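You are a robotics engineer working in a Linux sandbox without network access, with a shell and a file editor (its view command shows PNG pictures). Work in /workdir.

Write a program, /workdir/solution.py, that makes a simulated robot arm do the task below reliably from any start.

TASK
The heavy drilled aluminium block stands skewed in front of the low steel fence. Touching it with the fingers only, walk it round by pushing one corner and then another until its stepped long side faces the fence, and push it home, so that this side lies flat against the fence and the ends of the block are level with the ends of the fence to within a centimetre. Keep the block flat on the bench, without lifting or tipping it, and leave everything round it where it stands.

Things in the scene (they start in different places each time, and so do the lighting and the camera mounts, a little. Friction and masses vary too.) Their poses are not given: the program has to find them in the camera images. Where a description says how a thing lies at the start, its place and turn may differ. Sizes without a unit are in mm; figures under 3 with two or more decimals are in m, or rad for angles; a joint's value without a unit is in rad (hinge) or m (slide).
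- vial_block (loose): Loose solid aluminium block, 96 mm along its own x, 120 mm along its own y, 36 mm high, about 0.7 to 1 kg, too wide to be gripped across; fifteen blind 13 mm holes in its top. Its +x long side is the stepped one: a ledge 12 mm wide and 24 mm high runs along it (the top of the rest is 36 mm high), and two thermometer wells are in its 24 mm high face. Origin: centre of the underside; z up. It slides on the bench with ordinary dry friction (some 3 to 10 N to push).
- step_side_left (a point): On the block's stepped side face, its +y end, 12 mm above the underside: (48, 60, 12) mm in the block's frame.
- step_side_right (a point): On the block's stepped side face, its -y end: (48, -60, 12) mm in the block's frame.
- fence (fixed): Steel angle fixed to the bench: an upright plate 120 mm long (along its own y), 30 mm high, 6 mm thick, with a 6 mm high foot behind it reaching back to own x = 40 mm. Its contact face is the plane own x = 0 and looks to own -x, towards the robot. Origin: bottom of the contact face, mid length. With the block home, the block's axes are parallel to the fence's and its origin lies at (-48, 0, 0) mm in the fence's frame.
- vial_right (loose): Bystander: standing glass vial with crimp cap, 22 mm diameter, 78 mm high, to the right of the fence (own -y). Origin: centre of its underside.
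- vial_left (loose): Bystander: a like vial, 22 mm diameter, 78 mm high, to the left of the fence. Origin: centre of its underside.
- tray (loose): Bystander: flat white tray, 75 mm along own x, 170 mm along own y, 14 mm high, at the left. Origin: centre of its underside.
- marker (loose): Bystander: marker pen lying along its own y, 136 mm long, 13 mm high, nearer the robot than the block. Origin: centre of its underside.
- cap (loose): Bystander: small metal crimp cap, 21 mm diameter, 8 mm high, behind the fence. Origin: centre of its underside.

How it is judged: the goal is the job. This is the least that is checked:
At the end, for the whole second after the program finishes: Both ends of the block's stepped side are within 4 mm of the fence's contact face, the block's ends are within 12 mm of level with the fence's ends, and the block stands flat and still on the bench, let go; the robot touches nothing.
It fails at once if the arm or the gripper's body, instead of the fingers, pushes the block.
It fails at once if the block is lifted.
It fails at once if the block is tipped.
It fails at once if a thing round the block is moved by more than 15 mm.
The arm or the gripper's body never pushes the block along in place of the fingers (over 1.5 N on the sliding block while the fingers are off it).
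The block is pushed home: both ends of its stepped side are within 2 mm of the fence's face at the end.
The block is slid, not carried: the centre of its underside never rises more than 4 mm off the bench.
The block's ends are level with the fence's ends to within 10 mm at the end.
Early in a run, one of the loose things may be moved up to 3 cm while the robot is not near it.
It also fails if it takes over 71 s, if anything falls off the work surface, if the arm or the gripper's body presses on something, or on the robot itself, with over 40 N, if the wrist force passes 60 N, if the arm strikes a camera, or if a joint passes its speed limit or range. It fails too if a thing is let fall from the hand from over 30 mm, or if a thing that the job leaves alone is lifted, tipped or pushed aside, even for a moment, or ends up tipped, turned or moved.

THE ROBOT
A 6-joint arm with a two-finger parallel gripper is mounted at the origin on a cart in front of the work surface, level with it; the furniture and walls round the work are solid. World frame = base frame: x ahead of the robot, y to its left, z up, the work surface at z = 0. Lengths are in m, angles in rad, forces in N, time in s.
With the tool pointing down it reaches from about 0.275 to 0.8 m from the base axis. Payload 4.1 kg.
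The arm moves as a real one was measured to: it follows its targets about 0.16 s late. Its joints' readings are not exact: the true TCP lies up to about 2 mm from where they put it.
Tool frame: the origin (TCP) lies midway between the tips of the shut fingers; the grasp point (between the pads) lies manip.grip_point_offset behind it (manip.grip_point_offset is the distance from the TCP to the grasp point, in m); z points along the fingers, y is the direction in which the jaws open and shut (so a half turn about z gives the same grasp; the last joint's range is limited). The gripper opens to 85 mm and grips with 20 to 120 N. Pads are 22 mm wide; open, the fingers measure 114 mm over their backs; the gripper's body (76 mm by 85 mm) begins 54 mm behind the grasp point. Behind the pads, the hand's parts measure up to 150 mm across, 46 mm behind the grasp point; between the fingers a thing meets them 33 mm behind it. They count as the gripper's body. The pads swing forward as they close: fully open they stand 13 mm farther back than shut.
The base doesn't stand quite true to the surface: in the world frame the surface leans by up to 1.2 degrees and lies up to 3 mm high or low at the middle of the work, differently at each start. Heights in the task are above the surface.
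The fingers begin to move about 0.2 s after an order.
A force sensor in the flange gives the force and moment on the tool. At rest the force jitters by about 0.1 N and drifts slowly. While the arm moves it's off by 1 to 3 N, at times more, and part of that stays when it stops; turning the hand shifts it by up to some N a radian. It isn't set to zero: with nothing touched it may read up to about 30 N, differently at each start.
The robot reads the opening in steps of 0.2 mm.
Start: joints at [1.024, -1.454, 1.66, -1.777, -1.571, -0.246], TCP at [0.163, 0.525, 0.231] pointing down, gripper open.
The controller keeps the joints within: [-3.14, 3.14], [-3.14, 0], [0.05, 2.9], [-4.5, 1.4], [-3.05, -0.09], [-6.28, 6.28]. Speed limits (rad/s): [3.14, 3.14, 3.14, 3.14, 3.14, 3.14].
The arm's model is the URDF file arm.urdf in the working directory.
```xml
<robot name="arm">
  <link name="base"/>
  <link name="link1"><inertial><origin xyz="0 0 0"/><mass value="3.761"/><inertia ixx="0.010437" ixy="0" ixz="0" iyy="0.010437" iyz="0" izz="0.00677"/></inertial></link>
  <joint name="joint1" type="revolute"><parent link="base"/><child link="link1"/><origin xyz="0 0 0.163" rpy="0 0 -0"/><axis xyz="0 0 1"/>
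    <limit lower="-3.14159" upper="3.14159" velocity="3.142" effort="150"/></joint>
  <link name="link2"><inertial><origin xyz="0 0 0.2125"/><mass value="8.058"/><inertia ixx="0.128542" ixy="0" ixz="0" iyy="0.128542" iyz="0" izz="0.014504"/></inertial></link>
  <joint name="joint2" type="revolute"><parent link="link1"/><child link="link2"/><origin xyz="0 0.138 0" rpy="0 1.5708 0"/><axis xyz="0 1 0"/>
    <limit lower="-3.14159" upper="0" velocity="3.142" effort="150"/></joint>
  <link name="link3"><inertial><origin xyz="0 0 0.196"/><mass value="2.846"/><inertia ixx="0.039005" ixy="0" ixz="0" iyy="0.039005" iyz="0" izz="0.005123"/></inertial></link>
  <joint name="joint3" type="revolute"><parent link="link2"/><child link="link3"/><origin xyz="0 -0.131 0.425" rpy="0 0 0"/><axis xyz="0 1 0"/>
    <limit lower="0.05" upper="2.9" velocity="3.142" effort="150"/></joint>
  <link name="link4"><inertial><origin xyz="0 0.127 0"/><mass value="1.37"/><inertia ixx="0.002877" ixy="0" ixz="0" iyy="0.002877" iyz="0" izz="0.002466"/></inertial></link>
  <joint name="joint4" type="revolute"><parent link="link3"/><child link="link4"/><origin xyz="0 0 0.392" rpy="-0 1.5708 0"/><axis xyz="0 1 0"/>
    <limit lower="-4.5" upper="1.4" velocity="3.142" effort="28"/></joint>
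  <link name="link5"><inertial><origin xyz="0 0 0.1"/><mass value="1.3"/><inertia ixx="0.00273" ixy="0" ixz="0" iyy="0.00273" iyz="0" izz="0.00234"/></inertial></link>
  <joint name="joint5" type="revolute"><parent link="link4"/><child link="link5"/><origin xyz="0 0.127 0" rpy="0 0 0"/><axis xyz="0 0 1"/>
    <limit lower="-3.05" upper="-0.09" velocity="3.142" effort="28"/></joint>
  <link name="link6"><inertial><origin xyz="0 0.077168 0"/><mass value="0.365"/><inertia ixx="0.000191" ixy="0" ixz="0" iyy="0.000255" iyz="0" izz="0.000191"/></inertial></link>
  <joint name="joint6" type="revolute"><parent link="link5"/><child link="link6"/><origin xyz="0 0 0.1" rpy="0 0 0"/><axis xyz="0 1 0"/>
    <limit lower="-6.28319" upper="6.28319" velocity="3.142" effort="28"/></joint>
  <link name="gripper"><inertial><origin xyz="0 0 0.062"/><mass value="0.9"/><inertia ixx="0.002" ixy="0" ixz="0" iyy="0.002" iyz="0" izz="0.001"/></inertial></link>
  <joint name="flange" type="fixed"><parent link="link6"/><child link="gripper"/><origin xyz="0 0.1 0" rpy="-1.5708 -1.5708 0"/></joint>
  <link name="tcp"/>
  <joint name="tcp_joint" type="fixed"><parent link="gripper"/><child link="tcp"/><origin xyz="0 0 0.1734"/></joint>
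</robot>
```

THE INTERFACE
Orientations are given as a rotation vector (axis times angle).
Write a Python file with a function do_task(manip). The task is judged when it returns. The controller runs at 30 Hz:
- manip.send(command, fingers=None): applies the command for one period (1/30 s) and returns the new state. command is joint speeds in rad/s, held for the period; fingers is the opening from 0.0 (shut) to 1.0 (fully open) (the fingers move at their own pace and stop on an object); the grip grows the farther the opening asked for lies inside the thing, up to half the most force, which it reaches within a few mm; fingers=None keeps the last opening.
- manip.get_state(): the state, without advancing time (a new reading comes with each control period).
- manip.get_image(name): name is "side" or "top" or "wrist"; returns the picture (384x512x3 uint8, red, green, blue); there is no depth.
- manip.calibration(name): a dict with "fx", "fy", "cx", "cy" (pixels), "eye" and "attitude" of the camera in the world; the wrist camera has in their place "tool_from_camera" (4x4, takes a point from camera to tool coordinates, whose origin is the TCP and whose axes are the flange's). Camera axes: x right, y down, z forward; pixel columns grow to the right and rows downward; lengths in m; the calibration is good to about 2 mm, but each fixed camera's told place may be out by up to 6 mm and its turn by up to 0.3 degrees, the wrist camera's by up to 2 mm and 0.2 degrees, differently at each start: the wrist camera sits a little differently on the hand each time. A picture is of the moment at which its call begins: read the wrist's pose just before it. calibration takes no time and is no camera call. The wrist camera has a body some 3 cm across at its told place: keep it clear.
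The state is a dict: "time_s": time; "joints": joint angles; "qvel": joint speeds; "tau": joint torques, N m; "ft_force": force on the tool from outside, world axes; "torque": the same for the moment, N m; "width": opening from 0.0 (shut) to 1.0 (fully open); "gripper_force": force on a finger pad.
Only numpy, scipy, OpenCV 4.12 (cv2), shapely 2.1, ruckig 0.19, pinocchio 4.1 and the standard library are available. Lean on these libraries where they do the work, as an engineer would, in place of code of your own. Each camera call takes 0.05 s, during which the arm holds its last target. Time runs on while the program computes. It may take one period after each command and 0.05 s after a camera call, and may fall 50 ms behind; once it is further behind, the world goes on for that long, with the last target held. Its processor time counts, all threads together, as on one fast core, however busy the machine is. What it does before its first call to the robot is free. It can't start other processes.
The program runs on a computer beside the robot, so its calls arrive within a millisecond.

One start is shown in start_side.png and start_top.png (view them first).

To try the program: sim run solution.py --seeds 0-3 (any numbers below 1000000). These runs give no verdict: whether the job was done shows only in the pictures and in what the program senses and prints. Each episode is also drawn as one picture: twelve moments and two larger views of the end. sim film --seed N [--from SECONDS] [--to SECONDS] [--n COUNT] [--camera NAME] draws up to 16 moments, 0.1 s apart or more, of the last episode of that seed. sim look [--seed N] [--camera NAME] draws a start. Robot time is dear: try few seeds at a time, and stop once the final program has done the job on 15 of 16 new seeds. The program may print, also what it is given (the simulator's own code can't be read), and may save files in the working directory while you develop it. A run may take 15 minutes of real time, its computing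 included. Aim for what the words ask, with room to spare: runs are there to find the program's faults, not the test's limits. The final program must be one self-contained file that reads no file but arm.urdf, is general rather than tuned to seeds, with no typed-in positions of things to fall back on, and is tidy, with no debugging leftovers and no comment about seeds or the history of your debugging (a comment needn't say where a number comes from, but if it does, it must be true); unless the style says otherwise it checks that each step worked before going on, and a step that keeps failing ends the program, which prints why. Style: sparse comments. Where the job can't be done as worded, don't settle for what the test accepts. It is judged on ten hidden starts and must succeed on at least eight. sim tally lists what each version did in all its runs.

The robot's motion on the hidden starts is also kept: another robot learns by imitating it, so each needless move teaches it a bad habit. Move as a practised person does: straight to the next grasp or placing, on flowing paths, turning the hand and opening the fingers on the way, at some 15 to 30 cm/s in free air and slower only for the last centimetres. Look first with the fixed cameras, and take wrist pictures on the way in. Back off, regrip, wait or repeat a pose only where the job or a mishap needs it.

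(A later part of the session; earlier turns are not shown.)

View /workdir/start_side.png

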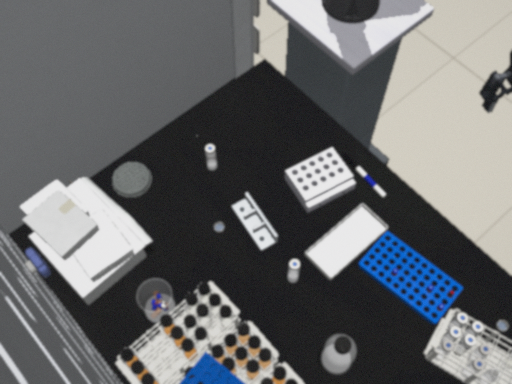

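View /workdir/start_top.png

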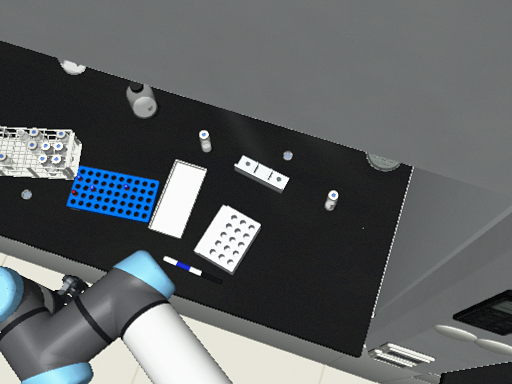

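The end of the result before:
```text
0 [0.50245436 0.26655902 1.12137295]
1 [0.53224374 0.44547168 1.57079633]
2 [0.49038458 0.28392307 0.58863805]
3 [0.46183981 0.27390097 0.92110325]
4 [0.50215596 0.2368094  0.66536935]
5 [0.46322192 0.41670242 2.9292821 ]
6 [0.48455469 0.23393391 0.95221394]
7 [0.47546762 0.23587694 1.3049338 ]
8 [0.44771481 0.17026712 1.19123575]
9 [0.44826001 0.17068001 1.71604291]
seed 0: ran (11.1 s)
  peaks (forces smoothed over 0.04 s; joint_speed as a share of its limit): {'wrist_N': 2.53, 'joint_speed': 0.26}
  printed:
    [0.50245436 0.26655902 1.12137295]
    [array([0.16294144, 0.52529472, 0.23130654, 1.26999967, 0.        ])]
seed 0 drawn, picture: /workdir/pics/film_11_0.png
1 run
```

```bash
cd /workdir; python3 - <<'E'
import pickle,cv2,numpy as np
b,log,pics,cal=pickle.load(open('data/e1.pkl','rb'))
print([(i,p[0],round(p[1]['time_s'],2)) for i,p in enumerate(pics)])
idx=[4,7,8,9,12,14,16,19,26,34,len(pics)-6,len(pics)-3]
o=[pics[i][3] for i in idx]
cv2.imwrite('pics/z.png',np.vstack([np.hstack(o[i:i+4]) for i in (0,4,8)])[...,::-1])
for s,a,t in log[105:]:
  if 5<s['time_s']<9.5: print(round(s['time_s'],3),(a[:3,3]*1000).round(1),(t[:3,3]*1000).round(1),(s['ft_force']-log[115][0]['ft_force']).round(2),(s['torque']-log[115][0]['torque']).round(3))
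E
```

View /workdir/pics/z.png

View /workdir/pics/film_11_0.png

```text
[(0, 'wrist', 0.38), (1, 'wrist', 0.77), (2, 'wrist', 1.15), (3, 'wrist', 1.53), (4, 'wrist', 1.92), (5, 'wrist', 2.3), (6, 'wrist', 2.95), (7, 'top', 3.0), (8, 'side', 3.05), (9, 'wrist', 3.3), (10, 'wrist', 3.55), (11, 'wrist', 3.8), (12, 'wrist', 4.05), (13, 'wrist', 4.3), (14, 'wrist', 4.75), (15, 'top', 4.8), (16, 'side', 4.85), (17, 'wrist', 5.0), (18, 'wrist', 5.15), (19, 'wrist', 5.3), (20, 'wrist', 5.45), (21, 'wrist', 5.6), (22, 'wrist', 5.75), (23, 'wrist', 5.9), (24, 'wrist', 6.05), (25, 'wrist', 6.2), (26, 'wrist', 6.28), (27, 'wrist', 6.37), (28, 'wrist', 6.45), (29, 'wrist', 6.53), (30, 'wrist', 6.62), (31, 'wrist', 6.7), (32, 'wrist', 6.78), (33, 'wrist', 6.87), (34, 'wrist', 6.95), (35, 'wrist', 7.03), (36, 'wrist', 7.12), (37, 'wrist', 7.2), (38, 'wrist', 7.28), (39, 'wrist', 7.37), (40, 'wrist', 7.45), (41, 'wrist', 7.53), (42, 'wrist', 7.62), (43, 'wrist', 8.1), (44, 'top', 8.15), (45, 'side', 8.2), (46, 'wrist', 9.65), (47, 'top', 9.7), (48, 'side', 9.75)]
5.083 [440.5 320.9  21. ] [436.8 322.7  21. ] [0.27 0.22 0.03] [-0.008 -0.011 -0.003]
5.117 [441.5 320.4  21. ] [437.3 322.4  21. ] [-0.73  0.48  0.01] [ 0.017  0.05  -0.006]
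5.15 [442.4 320.   21. ] [438.1 322.   21. ] [-1.11  0.18 -0.5 ] [ 0.003  0.04  -0.   ]
5.233 [444.7 318.8  21. ] [440.3 321.   21. ] [ 0.37 -0.06  0.29] [-0.012 -0.019  0.002]
5.267 [445.6 318.4  21. ] [441.  320.6  21. ] [ 0.16 -0.03  0.1 ] [ 0.012  0.038 -0.006]
5.3 [446.5 318.   21. ] [441.9 320.2  21. ] [ 0.42  0.67 -0.65] [0.011 0.013 0.002]
5.383 [448.8 316.8  21. ] [444.3 319.   21. ] [0.36 0.93 0.13] [ 0.002 -0.023  0.005]
5.417 [449.8 316.4  21. ] [445.1 318.7  21. ] [-0.46  0.93 -0.62] [0.013 0.043 0.   ]
5.45 [450.7 315.9  21. ] [446.  318.2  21. ] [-5.04  3.58  1.28] [0.823 1.172 0.033]
5.533 [453.  314.8  21. ] [448.3 317.2  21. ] [-1.12  1.38  0.01] [0.338 0.38  0.004]
5.567 [453.9 314.4  21. ] [449.1 316.8  21. ] [-2.5   1.75  0.69] [0.432 0.546 0.007]
5.6 [454.9 313.9  21. ] [450.  316.4  21. ] [-2.43  1.93  0.32] [0.403 0.52  0.008]
5.683 [457.2 312.8  21. ] [452.4 315.2  20.9] [-1.    1.58  0.42] [ 0.289  0.404 -0.002]
5.717 [458.1 312.4  21. ] [453.2 314.8  20.9] [-1.76  1.71 -0.05] [ 0.382  0.531 -0.012]
5.75 [459.  311.9  21. ] [454.1 314.4  20.9] [-1.68  1.68  0.27] [ 0.38   0.498 -0.01 ]
5.833 [461.3 310.8  21. ] [456.5 313.2  20.9] [-1.2   1.68 -0.72] [0.312 0.387 0.004]
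5.867 [462.2 310.4  21. ] [457.3 312.8  20.9] [-1.83  1.98  0.12] [ 0.407  0.529 -0.007]
5.9 [463.2 309.9  21. ] [458.3 312.3  20.9] [-1.93  1.3   0.3 ] [ 0.368  0.497 -0.012]
5.983 [465.5 308.8  21. ] [460.7 311.2  20.9] [-1.26  1.81 -0.08] [ 0.306  0.375 -0.011]
6.017 [466.4 308.4  21. ] [461.5 310.8  20.9] [-2.21  2.62 -0.36] [ 0.394  0.521 -0.007]
6.05 [467.3 307.9  21. ] [462.4 310.3  20.9] [-2.09  2.   -0.18] [ 0.377  0.491 -0.006]
6.133 [469.6 306.8  21. ] [464.8 309.2  20.9] [-1.62  1.47 -0.99] [0.289 0.362 0.002]
6.167 [470.6 306.4  21. ] [465.6 308.8  20.9] [-2.35  2.13 -0.3 ] [ 0.392  0.497 -0.01 ]
6.2 [471.5 305.9  21. ] [466.5 308.3  20.9] [-1.56  1.9  -0.33] [ 0.367  0.455 -0.011]
6.283 [472.5 305.4  21. ] [469.  307.1  20.9] [-1.91  1.62 -1.26] [ 0.296  0.34  -0.011]
6.367 [475.1 304.2  21. ] [470.7 306.3  20.9] [-1.36  1.58 -0.83] [ 0.322  0.365 -0.006]
6.45 [477.7 302.9  21. ] [472.5 305.5  20.9] [-1.52  2.11 -0.6 ] [ 0.355  0.389 -0.002]
6.533 [480.3 301.7  21. ] [474.7 304.4  20.9] [-1.69  1.06 -0.7 ] [ 0.302  0.358 -0.01 ]
6.617 [482.9 300.4  21. ] [477.2 303.2  20.9] [-1.38  2.15 -0.94] [ 0.307  0.347 -0.003]
6.7 [485.5 299.2  21. ] [479.8 301.9  20.9] [-0.38  1.92 -0.95] [ 0.315  0.329 -0.007]
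6.783 [488.1 297.9  21. ] [482.3 300.7  20.9] [-1.73  1.54 -1.29] [ 0.301  0.339 -0.001]
6.867 [490.7 296.7  21. ] [484.9 299.4  20.8] [-1.32  2.02 -1.05] [0.312 0.331 0.008]
6.95 [493.3 295.4  21. ] [487.5 298.2  20.8] [-1.47  1.61 -0.83] [ 0.3    0.316 -0.003]
7.033 [495.9 294.1  21. ] [490.1 296.9  20.8] [-0.62  0.63 -1.77] [ 0.285  0.303 -0.004]
7.117 [498.5 292.9  21. ] [492.7 295.7  20.8] [-1.24  2.   -1.13] [ 0.305  0.303 -0.005]
7.2 [501.1 291.6  21. ] [495.3 294.4  20.8] [-0.94  2.12 -1.67] [ 0.304  0.284 -0.002]
7.283 [503.7 290.4  21. ] [497.9 293.2  20.8] [-0.43  1.62 -1.72] [ 0.291  0.275 -0.007]
7.367 [506.3 289.1  21. ] [500.5 291.9  20.8] [-0.87  1.75 -1.66] [ 0.29   0.285 -0.009]
7.45 [508.9 287.9  21. ] [503.1 290.7  20.8] [-0.67  1.52 -1.84] [ 0.273  0.262 -0.008]
7.533 [511.5 286.6  21. ] [505.7 289.4  20.8] [-0.44  2.08 -1.76] [ 0.301  0.25  -0.009]
7.617 [512.  286.4  21. ] [508.3 288.2  20.8] [-0.66  1.82 -1.89] [ 0.303  0.248 -0.001]
7.7 [512.  286.4  21. ] [510.3 287.2  20.8] [-0.79  1.87 -2.03] [ 0.312  0.255 -0.001]
7.733 [512.  286.4  21. ] [510.7 287.   20.8] [-0.74  2.28 -1.84] [ 0.321  0.263 -0.003]
7.767 [512.  286.4  21. ] [511.1 286.8  20.8] [-0.65  1.98 -1.96] [ 0.329  0.275 -0.005]
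7.8 [512.  286.4  21. ] [511.3 286.7  20.8] [-0.52  2.36 -1.92] [0.339 0.288 0.002]
7.833 [512.  286.4  21. ] [511.5 286.6  20.8] [-1.02  2.07 -1.57] [ 0.361  0.297 -0.009]
7.867 [512.  286.4  21. ] [511.5 286.6  20.8] [-0.82  1.96 -1.69] [ 0.349  0.297 -0.012]
7.9 [512.  286.4  21. ] [511.6 286.5  20.8] [-0.98  2.24 -1.85] [ 0.352  0.301 -0.006]
7.933 [512.  286.4  21. ] [511.7 286.5  20.8] [-0.53  2.17 -1.93] [ 0.344  0.303 -0.004]
7.967 [512.  286.4  21. ] [511.7 286.5  20.8] [-0.95  1.9  -1.93] [ 0.343  0.307 -0.004]
8.0 [512.  286.4  21. ] [511.7 286.5  20.8] [-0.84  2.17 -1.78] [ 0.347  0.302 -0.009]
8.033 [512.  286.4  21. ] [511.7 286.5  20.8] [-1.06  1.73 -1.85] [ 0.352  0.314 -0.003]
8.067 [512.  286.4  21. ] [511.7 286.5  20.8] [-0.93  1.99 -1.72] [ 0.348  0.307 -0.005]
8.1 [512.  286.4  21. ] [511.7 286.5  20.8] [-0.51  2.43 -1.6 ] [ 0.345  0.306 -0.002]
8.283 [512.  286.4  21. ] [511.7 286.5  20.8] [-0.95  1.98 -1.94] [ 0.343  0.309 -0.   ]
8.317 [512.  286.4  21.3] [511.7 286.5  20.8] [-0.7   2.29 -1.77] [ 0.344  0.31  -0.   ]
8.35 [511.9 286.4  21.8] [511.7 286.5  20.8] [-0.92  1.84 -1.55] [ 0.348  0.293 -0.004]
8.383 [511.8 286.5  22.9] [511.7 286.5  20.9] [-0.92  2.18 -1.83] [ 0.331  0.273 -0.007]
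8.417 [511.7 286.5  24.5] [511.7 286.5  21.1] [-0.81  1.83 -1.82] [ 0.285  0.281 -0.006]
8.45 [511.5 286.6  26.7] [511.6 286.5  21.5] [-0.76  1.78 -1.36] [0.249 0.231 0.003]
8.483 [511.2 286.8  29.6] [511.6 286.5  22.2] [-0.21  1.01 -1.29] [ 0.173  0.157 -0.008]
8.517 [510.9 286.9  33.1] [511.5 286.5  23.3] [-0.31  1.07 -1.49] [0.08  0.066 0.002]
8.55 [510.5 287.1  37.1] [511.4 286.5  24.9] [ 0.21  0.5  -1.28] [ 0.009  0.002 -0.006]
8.583 [510.1 287.3  41.8] [511.3 286.6  27. ] [ 0.39  0.64 -1.78] [-0.011 -0.011 -0.005]
8.617 [509.7 287.5  46.9] [511.1 286.7  29.7] [ 0.3  -0.98 -1.57] [-0.02  -0.004 -0.002]
8.65 [509.2 287.8  52.4] [510.8 286.8  32.8] [ 0.3  -1.15 -1.76] [-0.01  -0.006 -0.005]
8.683 [508.6 288.   58.3] [510.5 287.   36.5] [ 0.32 -0.15 -1.9 ] [-0.01  -0.01   0.001]
8.717 [508.1 288.3  64.3] [510.1 287.2  40.8] [ 0.76 -0.06 -0.06] [-0.014 -0.011 -0.002]
8.75 [507.5 288.5  70.5] [509.7 287.4  45.5] [ 1.33  0.76 -0.96] [-0.001 -0.02  -0.01 ]
8.783 [506.9 288.8  76.7] [509.3 287.7  50.6] [ 1.88  0.54 -0.85] [-0.012 -0.006 -0.005]
8.817 [506.4 289.1  82.7] [508.9 287.9  56. ] [-0.01  1.02 -1.97] [0.01  0.006 0.004]
8.85 [505.9 289.3  88.6] [508.4 288.2  61.6] [-0.48  0.85 -1.52] [ 0.001 -0.004 -0.008]
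8.883 [505.4 289.6  94.1] [508.  288.5  67.5] [ 0.02  0.47 -1.28] [ 0.004 -0.003 -0.004]
8.917 [504.9 289.8  99.2] [507.5 288.7  73.3] [-0.29  0.27  0.36] [-0.002 -0.006 -0.003]
8.95 [504.5 290.  103.9] [507.  289.   79.1] [-1.61 -0.65 -0.78] [-0.021  0.007 -0.006]
8.983 [504.1 290.2 107.9] [506.5 289.3  84.7] [-0.19 -0.08  0.84] [-0.003  0.006  0.005]
9.017 [503.8 290.3 111.4] [506.  289.5  90.1] [-0.14  0.26  0.21] [-0.009  0.018 -0.003]
9.05 [503.5 290.5 114.3] [505.6 289.7  95.2] [-0.66 -0.44  0.02] [-0.005  0.014  0.005]
9.083 [503.3 290.6 116.5] [505.2 289.9  99.9] [-0.91 -0.21  0.65] [0.001 0.012 0.001]
9.117 [503.2 290.6 118.1] [504.8 290.1 104. ] [-0.22 -0.22  0.54] [-0.004  0.003 -0.001]
9.15 [503.1 290.7 119.2] [504.4 290.3 107.7] [0.82 0.58 0.47] [ 0.012 -0.004 -0.001]
9.183 [503.  290.7 119.7] [504.1 290.4 110.8] [0.2  0.04 0.58] [ 0.002  0.    -0.007]
9.217 [503.  290.7 120. ] [503.9 290.5 113.3] [-0.2  -0.44 -0.19] [-0.001  0.013 -0.003]
9.25 [503.  290.7 120. ] [503.7 290.6 115.3] [0.21 0.38 0.44] [-0.     0.006 -0.003]
9.283 [503.  290.7 120. ] [503.5 290.7 116.8] [0.48 0.32 0.37] [-0.     0.002  0.002]
9.317 [503.  290.7 120. ] [503.4 290.7 117.9] [ 0.42  0.46 -0.26] [ 0.006  0.002 -0.003]
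9.35 [503.  290.7 120. ] [503.3 290.7 118.6] [ 1.02  0.43 -0.4 ] [ 0.003 -0.021  0.001]
9.383 [503.  290.7 120. ] [503.2 290.7 119.1] [ 0.83  0.79 -0.6 ] [ 0.006 -0.013 -0.003]
9.417 [503.  290.7 120. ] [503.1 290.7 119.4] [ 0.48  0.38 -0.66] [-0.006  0.    -0.009]
9.45 [503.  290.7 120. ] [503.1 290.7 119.6] [ 0.36  0.46 -0.67] [-0.004  0.005 -0.004]
9.483 [503.  290.7 120. ] [503.1 290.7 119.7] [ 0.58  0.3  -0.66] [-0.009 -0.003 -0.007]
```

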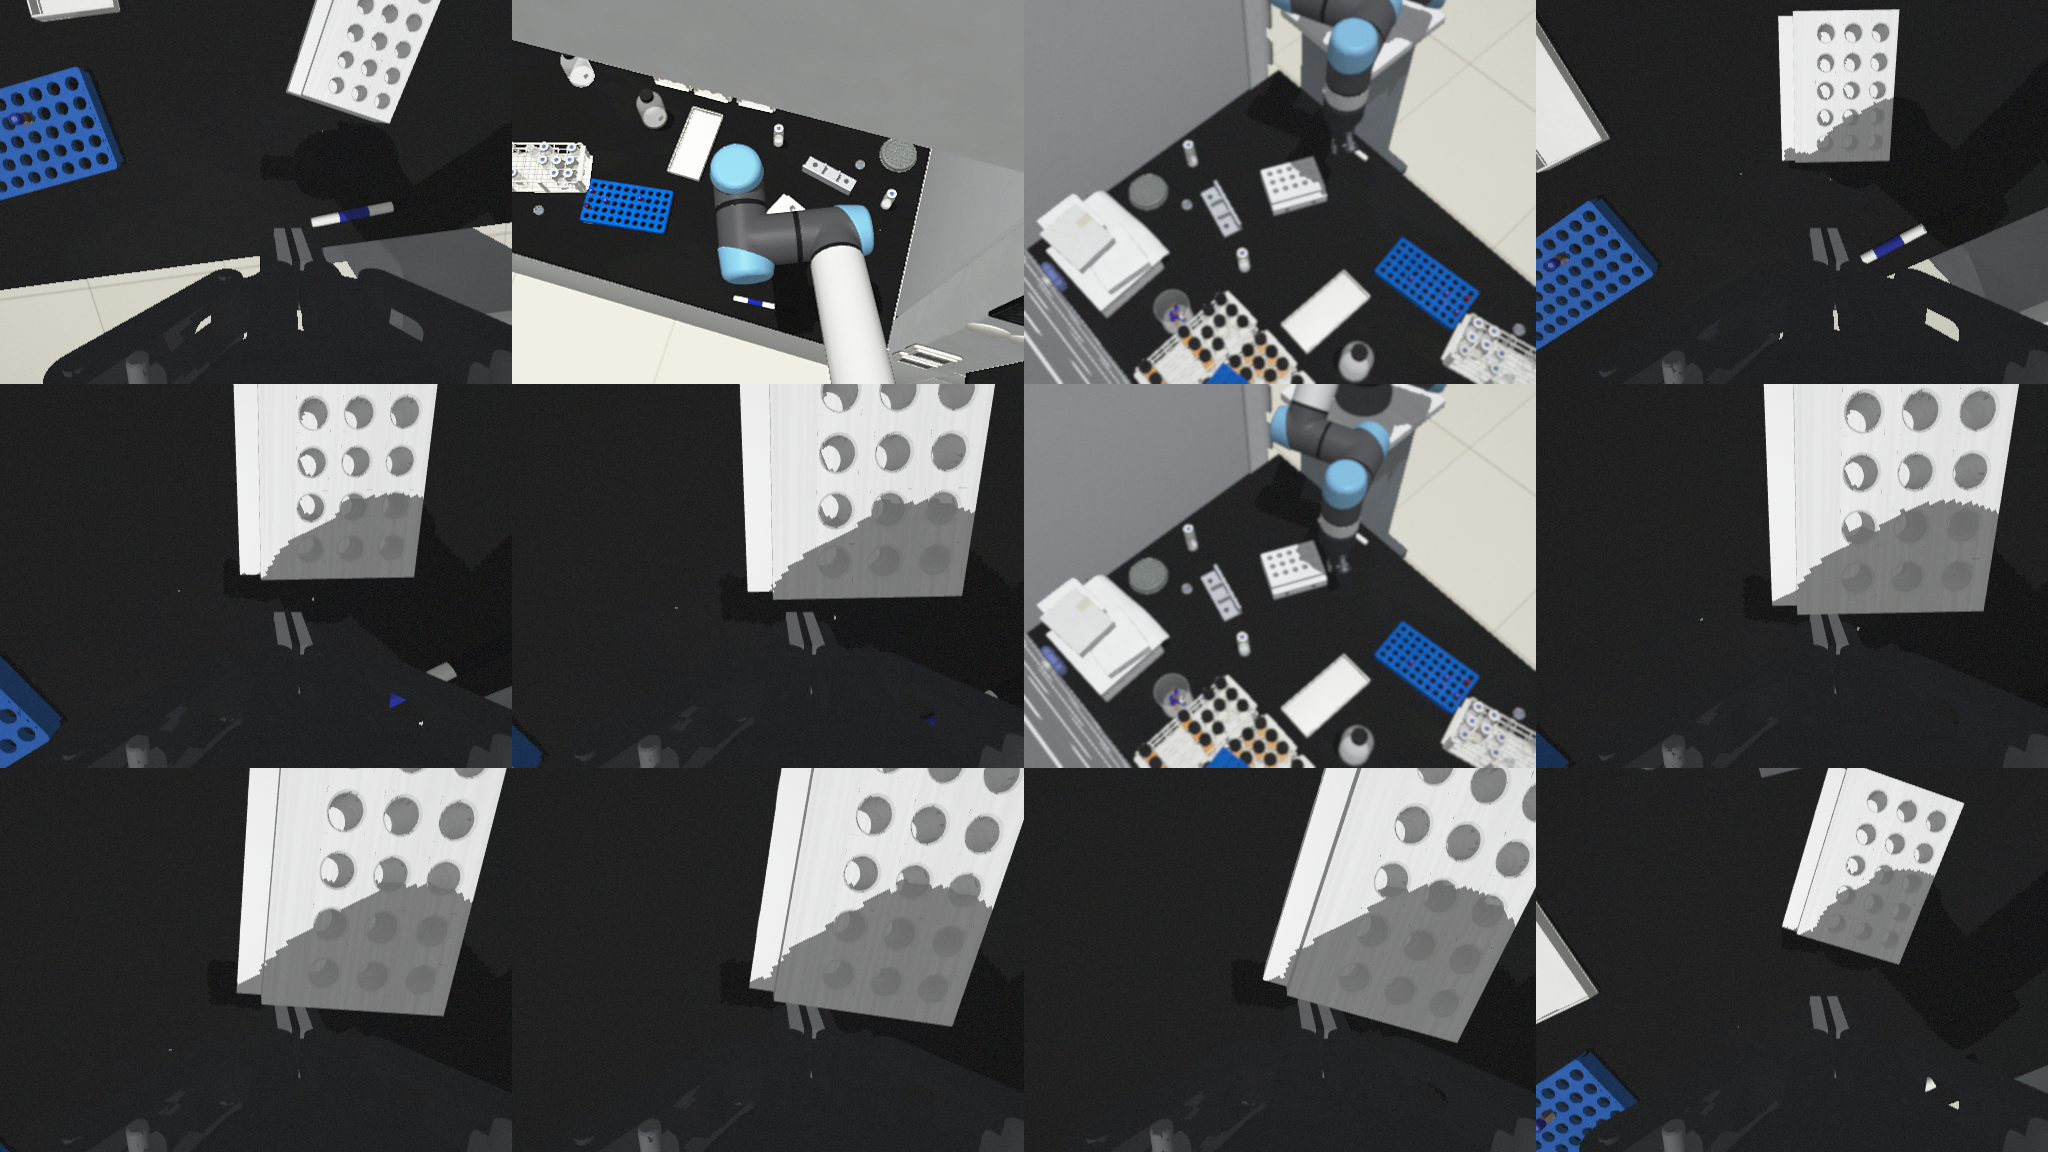

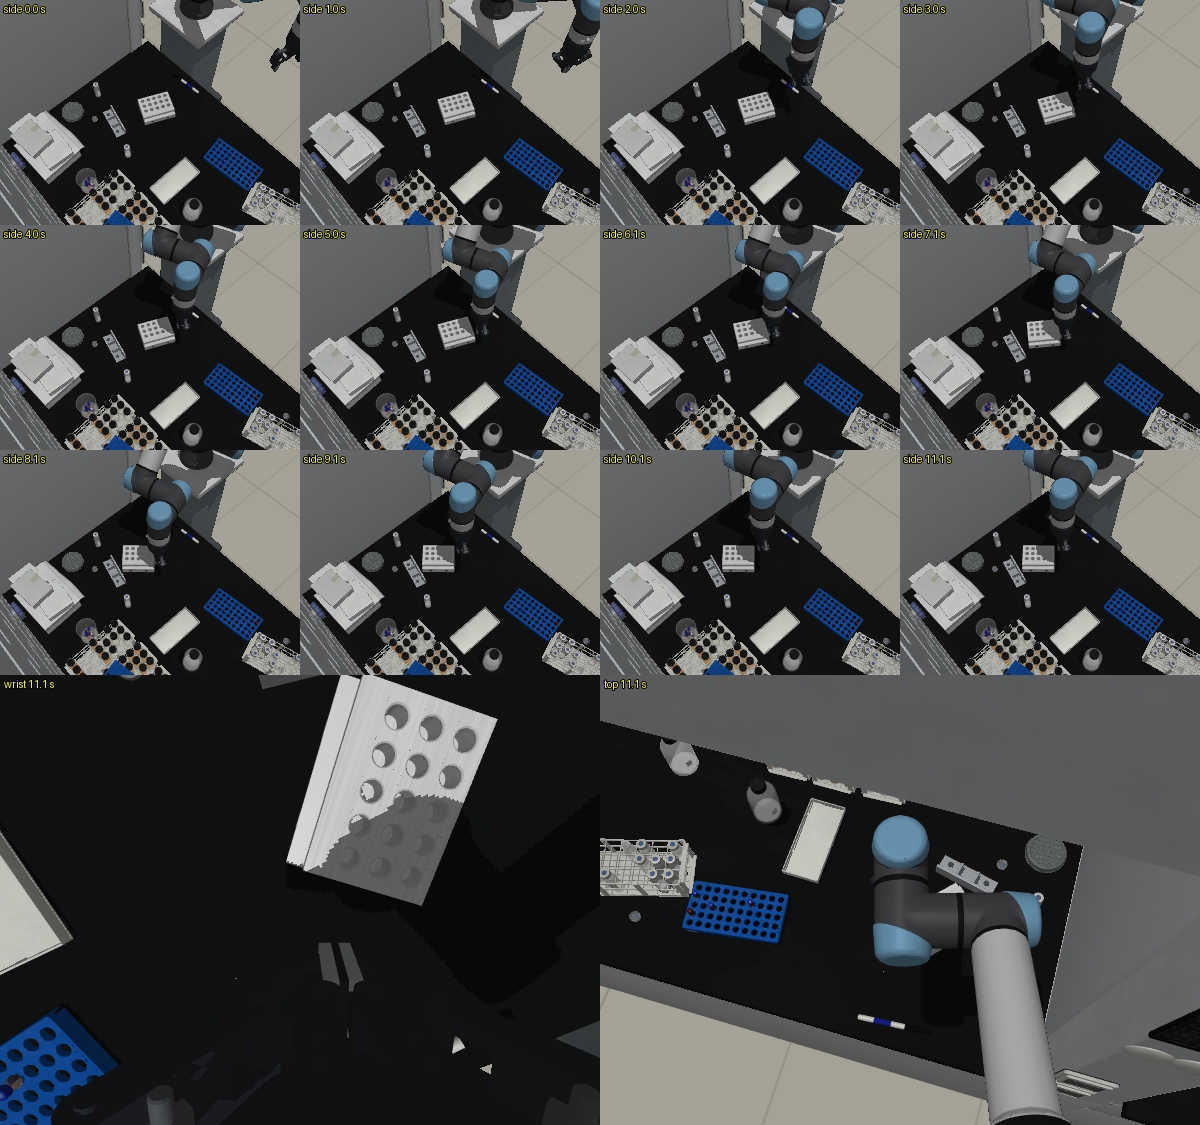

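```bash
cd /workdir; cat > dev/p1.py <<'E'
"""Walk the drilled block round with pushes at its corners, then push it home against the fence."""
import itertools

import cv2
import numpy as np
import pinocchio as pin
import ruckig
import shapely
from scipy import ndimage
from scipy.spatial.transform import Rotation

# Shapes are unions of boxes (x0, x1, y0, y1, z0, z1); a pose is (x, y, z, yaw).
HALF_X, HALF_Y, BLOCK_TOP = 0.048, 0.060, 0.036
BLOCK_BOXES = [(-HALF_X, 0.036, -HALF_Y, HALF_Y, 0, BLOCK_TOP), (-HALF_X, HALF_X, -HALF_Y, HALF_Y, 0, 0.024)]
FENCE_BOXES = [(0, 0.006, -0.06, 0.06, 0, 0.030), (0, 0.040, -0.06, 0.06, 0, 0.006)]
HOLES = [(x, y) for x in (-0.034, -0.0125, 0.009) for y in np.arange(-2, 3) * 0.0215]


class Failure(Exception):
    pass


def wrap(angle):
    return (angle + np.pi) % (2 * np.pi) - np.pi


def turn(v, angle):
    v, c, s = np.asarray(v), np.cos(angle), np.sin(angle)
    return np.stack([c * v[..., 0] - s * v[..., 1], s * v[..., 0] + c * v[..., 1]], -1)


def place(pose, points):
    points = np.asarray(points, float)
    return np.concatenate([turn(points, pose[3]) + pose[:2], points[..., 2:] + pose[2]], -1)


def relative(frame, pose):
    return np.r_[turn(pose[:2] - frame[:2], -frame[3]), pose[2] - frame[2], wrap(pose[3] - frame[3])]


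def compose(frame, pose):
    return np.r_[place(frame, pose[:3]), frame[3] + pose[3]]


# ---------------------------------------------------------------- vision

class View:
    """A picture with the pose of its camera."""

    def __init__(self, image, cal, tool=None):
        self.grey = cv2.cvtColor(image, cv2.COLOR_RGB2GRAY).astype(np.float32)
        self.image = image
        self.focal, self.centre = np.array([cal["fx"], cal["fy"]]), np.array([cal["cx"], cal["cy"]])
        if tool is None:
            self.axes, self.eye = Rotation.from_rotvec(cal["attitude"]).as_matrix(), np.asarray(cal["eye"])
        else:
            camera = tool @ cal["tool_from_camera"]
            self.axes, self.eye = camera[:3, :3], camera[:3, 3]

    def project(self, points):
        p = (points - self.eye) @ self.axes
        return self.focal * p[..., :2] / np.maximum(p[..., 2:], 1e-3) + self.centre

    def sample(self, pixels, source=None, outside=np.nan):
        source = self.grey if source is None else source
        return cv2.remap(source, pixels.astype(np.float32), None, cv2.INTER_LINEAR, borderValue=outside)


class Shape:
    def __init__(self, boxes):
        self.corners = np.array([list(itertools.product(b[:2], b[2:4], b[4:])) for b in boxes])
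        points, along = [], []
        for box in self.corners:
            for a, b in itertools.combinations(box, 2):
                length = np.linalg.norm(b - a)
                if np.count_nonzero(b - a) == 1 and length > 0.01:
                    steps = np.arange(0.003, length - 0.002, 0.003)
                    points += [a + (b - a) * s / length for s in steps]
                    along += [(b - a) / length] * len(steps)
        unique = np.unique(np.round(points, 5), axis=0, return_index=True)[1]
        self.points, self.along = np.array(points)[unique], np.array(along)[unique]

    def silhouette(self, view, pose):
        hulls = shapely.convex_hull(shapely.multipoints(view.project(place(pose, self.corners))))
        return shapely.union_all(hulls)

    def outline(self, view, pose):
        """The edge points on the silhouette, with their pixels and outward normals."""
        pixels = view.project(place(pose, self.points))
        tangent = view.project(place(pose, self.points + 1e-3 * self.along)) - pixels
        normals = turn(tangent, np.pi / 2) / (np.linalg.norm(tangent, axis=1, keepdims=True) + 1e-9)
        region = self.silhouette(view, pose)
        ahead, behind = (shapely.contains_xy(region, pixels + side * normals) for side in (0.2, -0.2))
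        normals[ahead] *= -1
        keep = ahead != behind
        return self.points[keep], pixels[keep], normals[keep]

    def fit(self, view, pose, reach, z_freedom=1e-5):
        """Fit the outline to edges against the dark bench, searched up to `reach` metres away.

        Returns the pose and the length of outline that supports it in its worst-known direction.
        """
        start, pose = pose, np.array(pose, float)
        scale = view.focal[0] / np.linalg.norm(pose[:3] - view.eye)
        for span in (reach * scale, reach * scale / 2, reach * scale / 4, 0):
            span = max(span, 2.5)
            points, pixels, normals = self.outline(view, pose)
            offset = find_edges(view, pixels, normals, span)
            seen = np.isfinite(offset)
            if seen.sum() < 15:
                return start, 0.0
            points, normals = points[seen], normals[seen]
            edges = pixels[seen] + offset[seen, None] * normals
            for width in (span, span / 2, span / 3):
                now = view.project(place(pose, points))
                error = np.sum((edges - now) * normals, 1)
                jac = np.stack([np.sum((view.project(place(pose + d, points)) - now) * normals, 1) * 1e5
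                                for d in np.eye(4) * 1e-5], 1)
                weighted = jac.T / (1 + (error / width) ** 2) ** 2
                prior = np.diag(1 / np.array([0.02, 0.02, z_freedom, 0.3]) ** 2)
                pose += np.linalg.solve(weighted @ jac + prior, weighted @ error + prior @ (start - pose))
        good = normals[np.abs(error) < 1.2]
        return pose, 0.003 * np.linalg.eigvalsh(good.T @ good)[0]


def find_edges(view, pixels, normals, span):
    """Distance along each normal to the nearest step down to the bench's darkness, or nan."""
    step, gap = 0.5, 5
    t = np.arange(-int(span / step) - gap, int(span / step) + gap + 1) * step
    profile = view.sample(pixels[:, None] + t[:, None] * normals[:, None])
    inner, outer = profile[:, :-2 * gap], profile[:, 2 * gap:]
    drop = profile[:, :-2] - profile[:, 2:]
    before, here, after = drop[:, gap - 2:-gap], drop[:, gap - 1:1 - gap], drop[:, gap:2 - gap]
    valid = (here >= before) & (here > after) & (here > 7) & (outer < DARK) & (inner > 1.5 * outer + 8)
    t = t[gap:-gap]
    rows, best = np.arange(len(pixels)), np.argmin(np.where(valid, np.abs(t), np.inf), 1)
    a, b, c = before[rows, best], here[rows, best], after[rows, best]
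    return np.where(valid.any(1), t[best] + step * 0.5 * (a - c) / np.minimum(a - 2 * b + c, -1e-6), np.nan)


DARK = 65
BLOCK, FENCE = Shape(BLOCK_BOXES), Shape(FENCE_BOXES)
CELL = 0.003
GRID = np.stack(np.meshgrid(np.arange(0.2, 0.86, CELL), np.arange(-0.4, 0.66, CELL), indexing="ij"), -1)


def bench_pixels(view, z):
    return view.project(np.dstack([GRID, np.full(GRID.shape[:2], z)]))


def search(view, z, centre, half, spots, yaws):
    """Find a bright rectangle at height z with dark spots in it and dark bench round it."""
    plan = np.minimum(view.sample(bench_pixels(view, z), view.image.min(2), 0), 200).astype(np.float32)
    axis = np.arange(-30, 31) * CELL
    window = np.stack(np.meshgrid(axis, axis, indexing="ij"), -1)
    found = []
    for yaw in yaws:
        p = turn(window, -yaw)
        edge = np.max(np.abs(p) - half, -1)
        bright = edge < 0
        for spot in spots:
            bright &= np.linalg.norm(p + centre - spot, axis=-1) > 0.0065
        used = (edge < 0.015).astype(np.float32)
        template = (bright - bright.sum() / used.sum()).astype(np.float32) * used
        score = cv2.filter2D(plan, -1, template / np.linalg.norm(template))
        spread = cv2.filter2D(plan ** 2, -1, used) - cv2.filter2D(plan, -1, used) ** 2 / used.sum()
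        score /= np.sqrt(np.maximum(spread, 0) + 100 * used.sum())
        cell = np.unravel_index(score.argmax(), score.shape)
        found.append((score[cell], np.r_[GRID[cell] - turn(centre, yaw), 0, yaw]))
    return max(found, key=lambda f: f[0])
E
cat > dev/t1.py <<'E'
import sys,pickle,time;sys.path.insert(0,'dev')
from p1 import *
np.set_printoptions(precision=1,suppress=True,linewidth=200)
K=np.array([1e3,1e3,1e3,57.3])
def draw(v,pairs,z=3):
    im=cv2.resize(v.image,None,fx=z,fy=z,interpolation=cv2.INTER_CUBIC)
    for S,p in pairs:
        for u in S.outline(v,p)[1]: cv2.circle(im,tuple(((u+.5)*z-.5).round().astype(int).tolist()),1,(255,0,0),-1)
    return im
if __name__=='__main__':
  o=[];H=[]
  for i in range(10):
    d=pickle.load(open(f'data/s{i}.pkl','rb'));T=View(*d['top']);S=View(*d['side'])
    t=time.process_time()
    sb,b=search(T,.033,np.zeros(2),np.array([.048,.06]),HOLES,np.radians(np.arange(-180,180,12)))
    sf,f=search(T,.01,np.array([.02,0]),np.array([.022,.06]),[],np.radians(np.arange(-48,49,8)))
    t1=time.process_time()
    b,qb=BLOCK.fit(T,b,.012);f,qf=FENCE.fit(T,f,.012)
    b2,qb2=BLOCK.fit(S,b,.025);f2,qf2=FENCE.fit(S,f+b2-b,.012)
    print(i,'%.2f %.2f'%(sb,sf),b*K,f*K,np.array([qb,qf,qb2,qf2])*1e3,relative(f,b)*K,(relative(f2,b2)-relative(f,b))*K,(b2-b)*K,'%.3f %.3f'%(t1-t,time.process_time()-t1))
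    if i<3:o.append(np.hstack([draw(T,[(BLOCK,b),(FENCE,f)],4)[520:1160,800:1440],draw(S,[(BLOCK,b2),(FENCE,f2)],4)[440:1080,660:1300]]))
    X,Y=np.meshgrid(np.arange(-60,60,.25)/1e3,np.arange(-70,70,.25)/1e3)
    H.append(T.sample(T.project(place(b,np.dstack([X,Y,X*0+.036])))))
  cv2.imwrite('pics/z.png',np.vstack(o)[...,::-1])
  b,log,pics,cal=pickle.load(open('data/e1.pkl','rb'));p=np.r_[b[:2],0,b[2]]
  for n,s,T,im in pics[4:]:
    if n!='wrist':
        if n=='side': print('side',BLOCK.fit(View(im,cal[n]),p*[1,1,0,1],.02)[0]*K)
        continue
    t=time.process_time();v=View(im,cal[n],T);p,q=BLOCK.fit(v,p,.015,.003)
    print(round(s['time_s'],2),p*K,round(q*1e3),relative(p,np.r_[T[:3,3],0])*K,'%.3f'%(time.process_time()-t))
    if abs(s['time_s']-3.3)<.01: W=v.sample(v.project(place(p,np.dstack([X,Y,X*0+.036]))))
  cv2.imwrite('pics/h.png',np.hstack([np.mean(H,0),np.nan_to_num(W)]))
E
python3 dev/t1.py
```

View /workdir/pics/z.png

View /workdir/pics/h.png

```text
0 0.73 0.88 [504.9 267.8   0.   64.3] [637.9 204.2   0.  -14.2] [199.9 124.3 235.4  71.2] [-144.5   29.1    0.    78.4] [-1.2  0.2 -0.  -0.5] [-10.2   5.    0.    0.1] 0.766 0.026
1 0.79 0.84 [448.3 194.6   0.   75.7] [598.6 234.5  -0.   12.6] [188.  175.2 225.9  94.3] [-155.4   -6.3    0.    63.1] [-3.4  1.  -0.   0.2] [ 1.6 -9.4  0.   0.5] 0.732 0.020
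2 0.82 0.82 [492.9 284.9   0.   34. ] [636.6 239.1   0.  -12.2] [232.7  84.1 236.   73.9] [-150.2   14.5    0.    46.2] [ 1.8  2.1 -0.  -0.5] [5.2 7.2 0.  0.3] 0.796 0.021
3 0.72 0.83 [464.7 274.7  -0.   53.2] [627.3 286.6   0.    2.5] [195.5 141.1 236.1  81.7] [-163.    -4.9   -0.    50.8] [ 1.8  1.1 -0.   0.3] [ 1.4  5.1  0.  -0.2] 0.769 0.021
4 0.76 0.82 [504.8 236.9  -0.   39. ] [650.7 213.9  -0.  -12.1] [213.  124.9 236.2  69.6] [-147.5   -8.     0.    51.1] [-2.6 -1.4 -0.   0.3] [ 3.8 -2.8  0.   0.5] 0.773 0.026
5 0.75 0.84 [ 394.9  282.8   -0.  -140.8] [558.3 273.9  -0.   -6.8] [236.1  79.8 117.7  79.5] [-163.4  -10.3   -0.  -134.1] [ 2.1  2.7 -0.  -0. ] [4.  0.8 0.  0.9] 0.881 0.027
6 0.75 0.83 [486.6 234.6   0.   55.5] [625.4 216.5   0.   -3.4] [189.6 149.9 236.8  76.1] [-139.7    9.9    0.    58.8] [-1.3 -0.7 -0.   0.6] [-0.7  6.1  0.   0.3] 0.872 0.026
7 0.77 0.82 [477.4 237.8   0.   75.2] [630.3 189.9   0.   -8.1] [189.4 147.1 198.8  72.9] [-158.1   26.     0.    83.3] [ 0.3  0.5 -0.  -0. ] [-3.3 -1.3  0.   0.2] 0.895 0.025
8 0.79 0.86 [449.5 171.    0.   69.3] [589.6 198.7   0.    8.3] [188.  174.9 170.6  86.1] [-142.6   -7.2    0.    61.1] [-2.7 -0.9 -0.   0.6] [-6.3 -7.6  0.   0.2] 0.908 0.027
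9 0.82 0.86 [449.4 171.3   0.   98.4] [602.5 223.8   0.    8.4] [187.4 178.7 197.8  88.7] [-159.1  -29.6    0.    90. ] [-1.  -2.7  0.   0.5] [-5.2  2.1  0.   0.6] 0.888 0.029
1.92 [498.6 267.4  -1.8  65.2] 119 [ 37.5 142.6 175.  -65.2] 0.010
2.3 [499.  269.2   2.4  65.2] 91 [ 25.   92.5 160.1 -65.2] 0.009
2.95 [499.2 269.1   3.   65.1] 180 [ 22.3  80.7 157.  -65.1] 0.010
side [494.9 272.9   0.   64.2]
3.3 [499.2 269.1   3.   65.1] 180 [ 22.4  80.6 156.4 -65.1] 0.010
3.55 [499.1 269.1   2.8  65.1] 177 [ 22.7  80.4 141.6 -65.1] 0.012
3.8 [498.8 269.    2.3  65.2] 91 [ 23.1  80.   99.8 -65.2] 0.009
4.05 [498.7 268.9   2.2  65.3] 91 [ 23.2  80.   50.8 -65.3] 0.010
4.3 [498.6 268.9   2.1  65.3] 91 [ 22.9  80.2  23.5 -65.3] 0.010
4.75 [498.7 268.9   2.3  65.3] 91 [ 23.   80.2  18.8 -65.3] 0.011
side [494.7 272.8   0.   64.4]
5.0 [498.7 268.9   2.3  65.3] 91 [ 23.   80.   18.7 -65.3] 0.009
5.15 [498.7 268.9   2.2  65.3] 91 [ 22.9  77.3  18.8 -65.3] 0.009
5.3 [498.6 268.8   2.2  65.3] 79 [ 23.   73.   18.8 -65.3] 0.011
5.45 [498.7 268.7   2.2  65.2] 82 [ 22.9  68.6  18.8 -65.2] 0.010
5.6 [501.9 266.    2.2  64.2] 82 [ 22.8  68.6  18.8 -64.2] 0.008
5.75 [505.3 263.4   2.2  63.3] 85 [ 22.5  68.7  18.7 -63.3] 0.008
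5.9 [508.8 260.6   2.1  62.5] 85 [ 22.5  68.8  18.8 -62.5] 0.010
6.05 [512.3 257.9   2.1  61.6] 85 [ 22.3  68.9  18.8 -61.6] 0.010
6.2 [515.7 255.2   2.   60.7] 85 [ 22.2  68.9  18.9 -60.7] 0.009
6.28 [517.7 253.6   2.   60.1] 85 [ 22.1  68.9  18.9 -60.1] 0.008
6.37 [519.1 252.5   2.   59.7] 85 [ 22.1  69.   18.9 -59.7] 0.010
6.45 [520.6 251.3   2.   59.3] 85 [ 22.   69.   18.9 -59.3] 0.010
6.53 [522.4 249.8   2.   58.7] 85 [ 21.9  69.1  18.9 -58.7] 0.009
6.62 [524.4 248.2   1.9  58.1] 85 [ 21.8  69.1  19.  -58.1] 0.008
6.7 [526.4 246.4   1.9  57.5] 85 [ 21.7  69.2  18.9 -57.5] 0.008
6.78 [528.5 244.7   1.9  56.8] 83 [ 21.6  69.2  19.  -56.8] 0.010
6.87 [530.5 243.    1.9  56.1] 86 [ 21.4  69.3  19.  -56.1] 0.010
6.95 [532.5 241.2   1.8  55.4] 83 [ 21.4  69.4  19.  -55.4] 0.008
7.03 [534.5 239.5   1.9  54.6] 83 [ 21.2  69.4  19.  -54.6] 0.009
7.12 [536.5 237.7   1.9  53.9] 83 [ 21.   69.5  18.9 -53.9] 0.010
7.2 [538.5 235.9   1.9  53. ] 84 [ 20.8  69.7  18.9 -53. ] 0.011
7.28 [540.3 234.1   1.9  52.2] 84 [ 20.7  69.7  18.9 -52.2] 0.010
7.37 [542.1 232.3   1.7  51.4] 83 [ 20.7  69.7  19.1 -51.4] 0.009
7.45 [543.9 230.5   1.6  50.5] 84 [ 20.6  69.7  19.2 -50.5] 0.009
7.53 [545.7 228.7   1.6  49.7] 84 [ 20.5  69.8  19.2 -49.7] 0.009
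7.62 [547.4 226.9   1.5  48.8] 84 [ 20.4  69.8  19.3 -48.8] 0.009
8.1 [549.7 224.5   1.4  47.7] 81 [ 20.3  69.8  19.4 -47.7] 0.009
side [548.2 228.1   0.   47.8]
9.65 [550.3 224.8   2.1  47.4] 158 [ 16.5  79.4 117.9 -47.4] 0.010
side [547.2 229.1   0.   46.9]
[ WARN:0@10.165] global loadsave.cpp:1063 imwrite_ Unsupported depth image for selected encoder is fallbacked to CV_8U.
```

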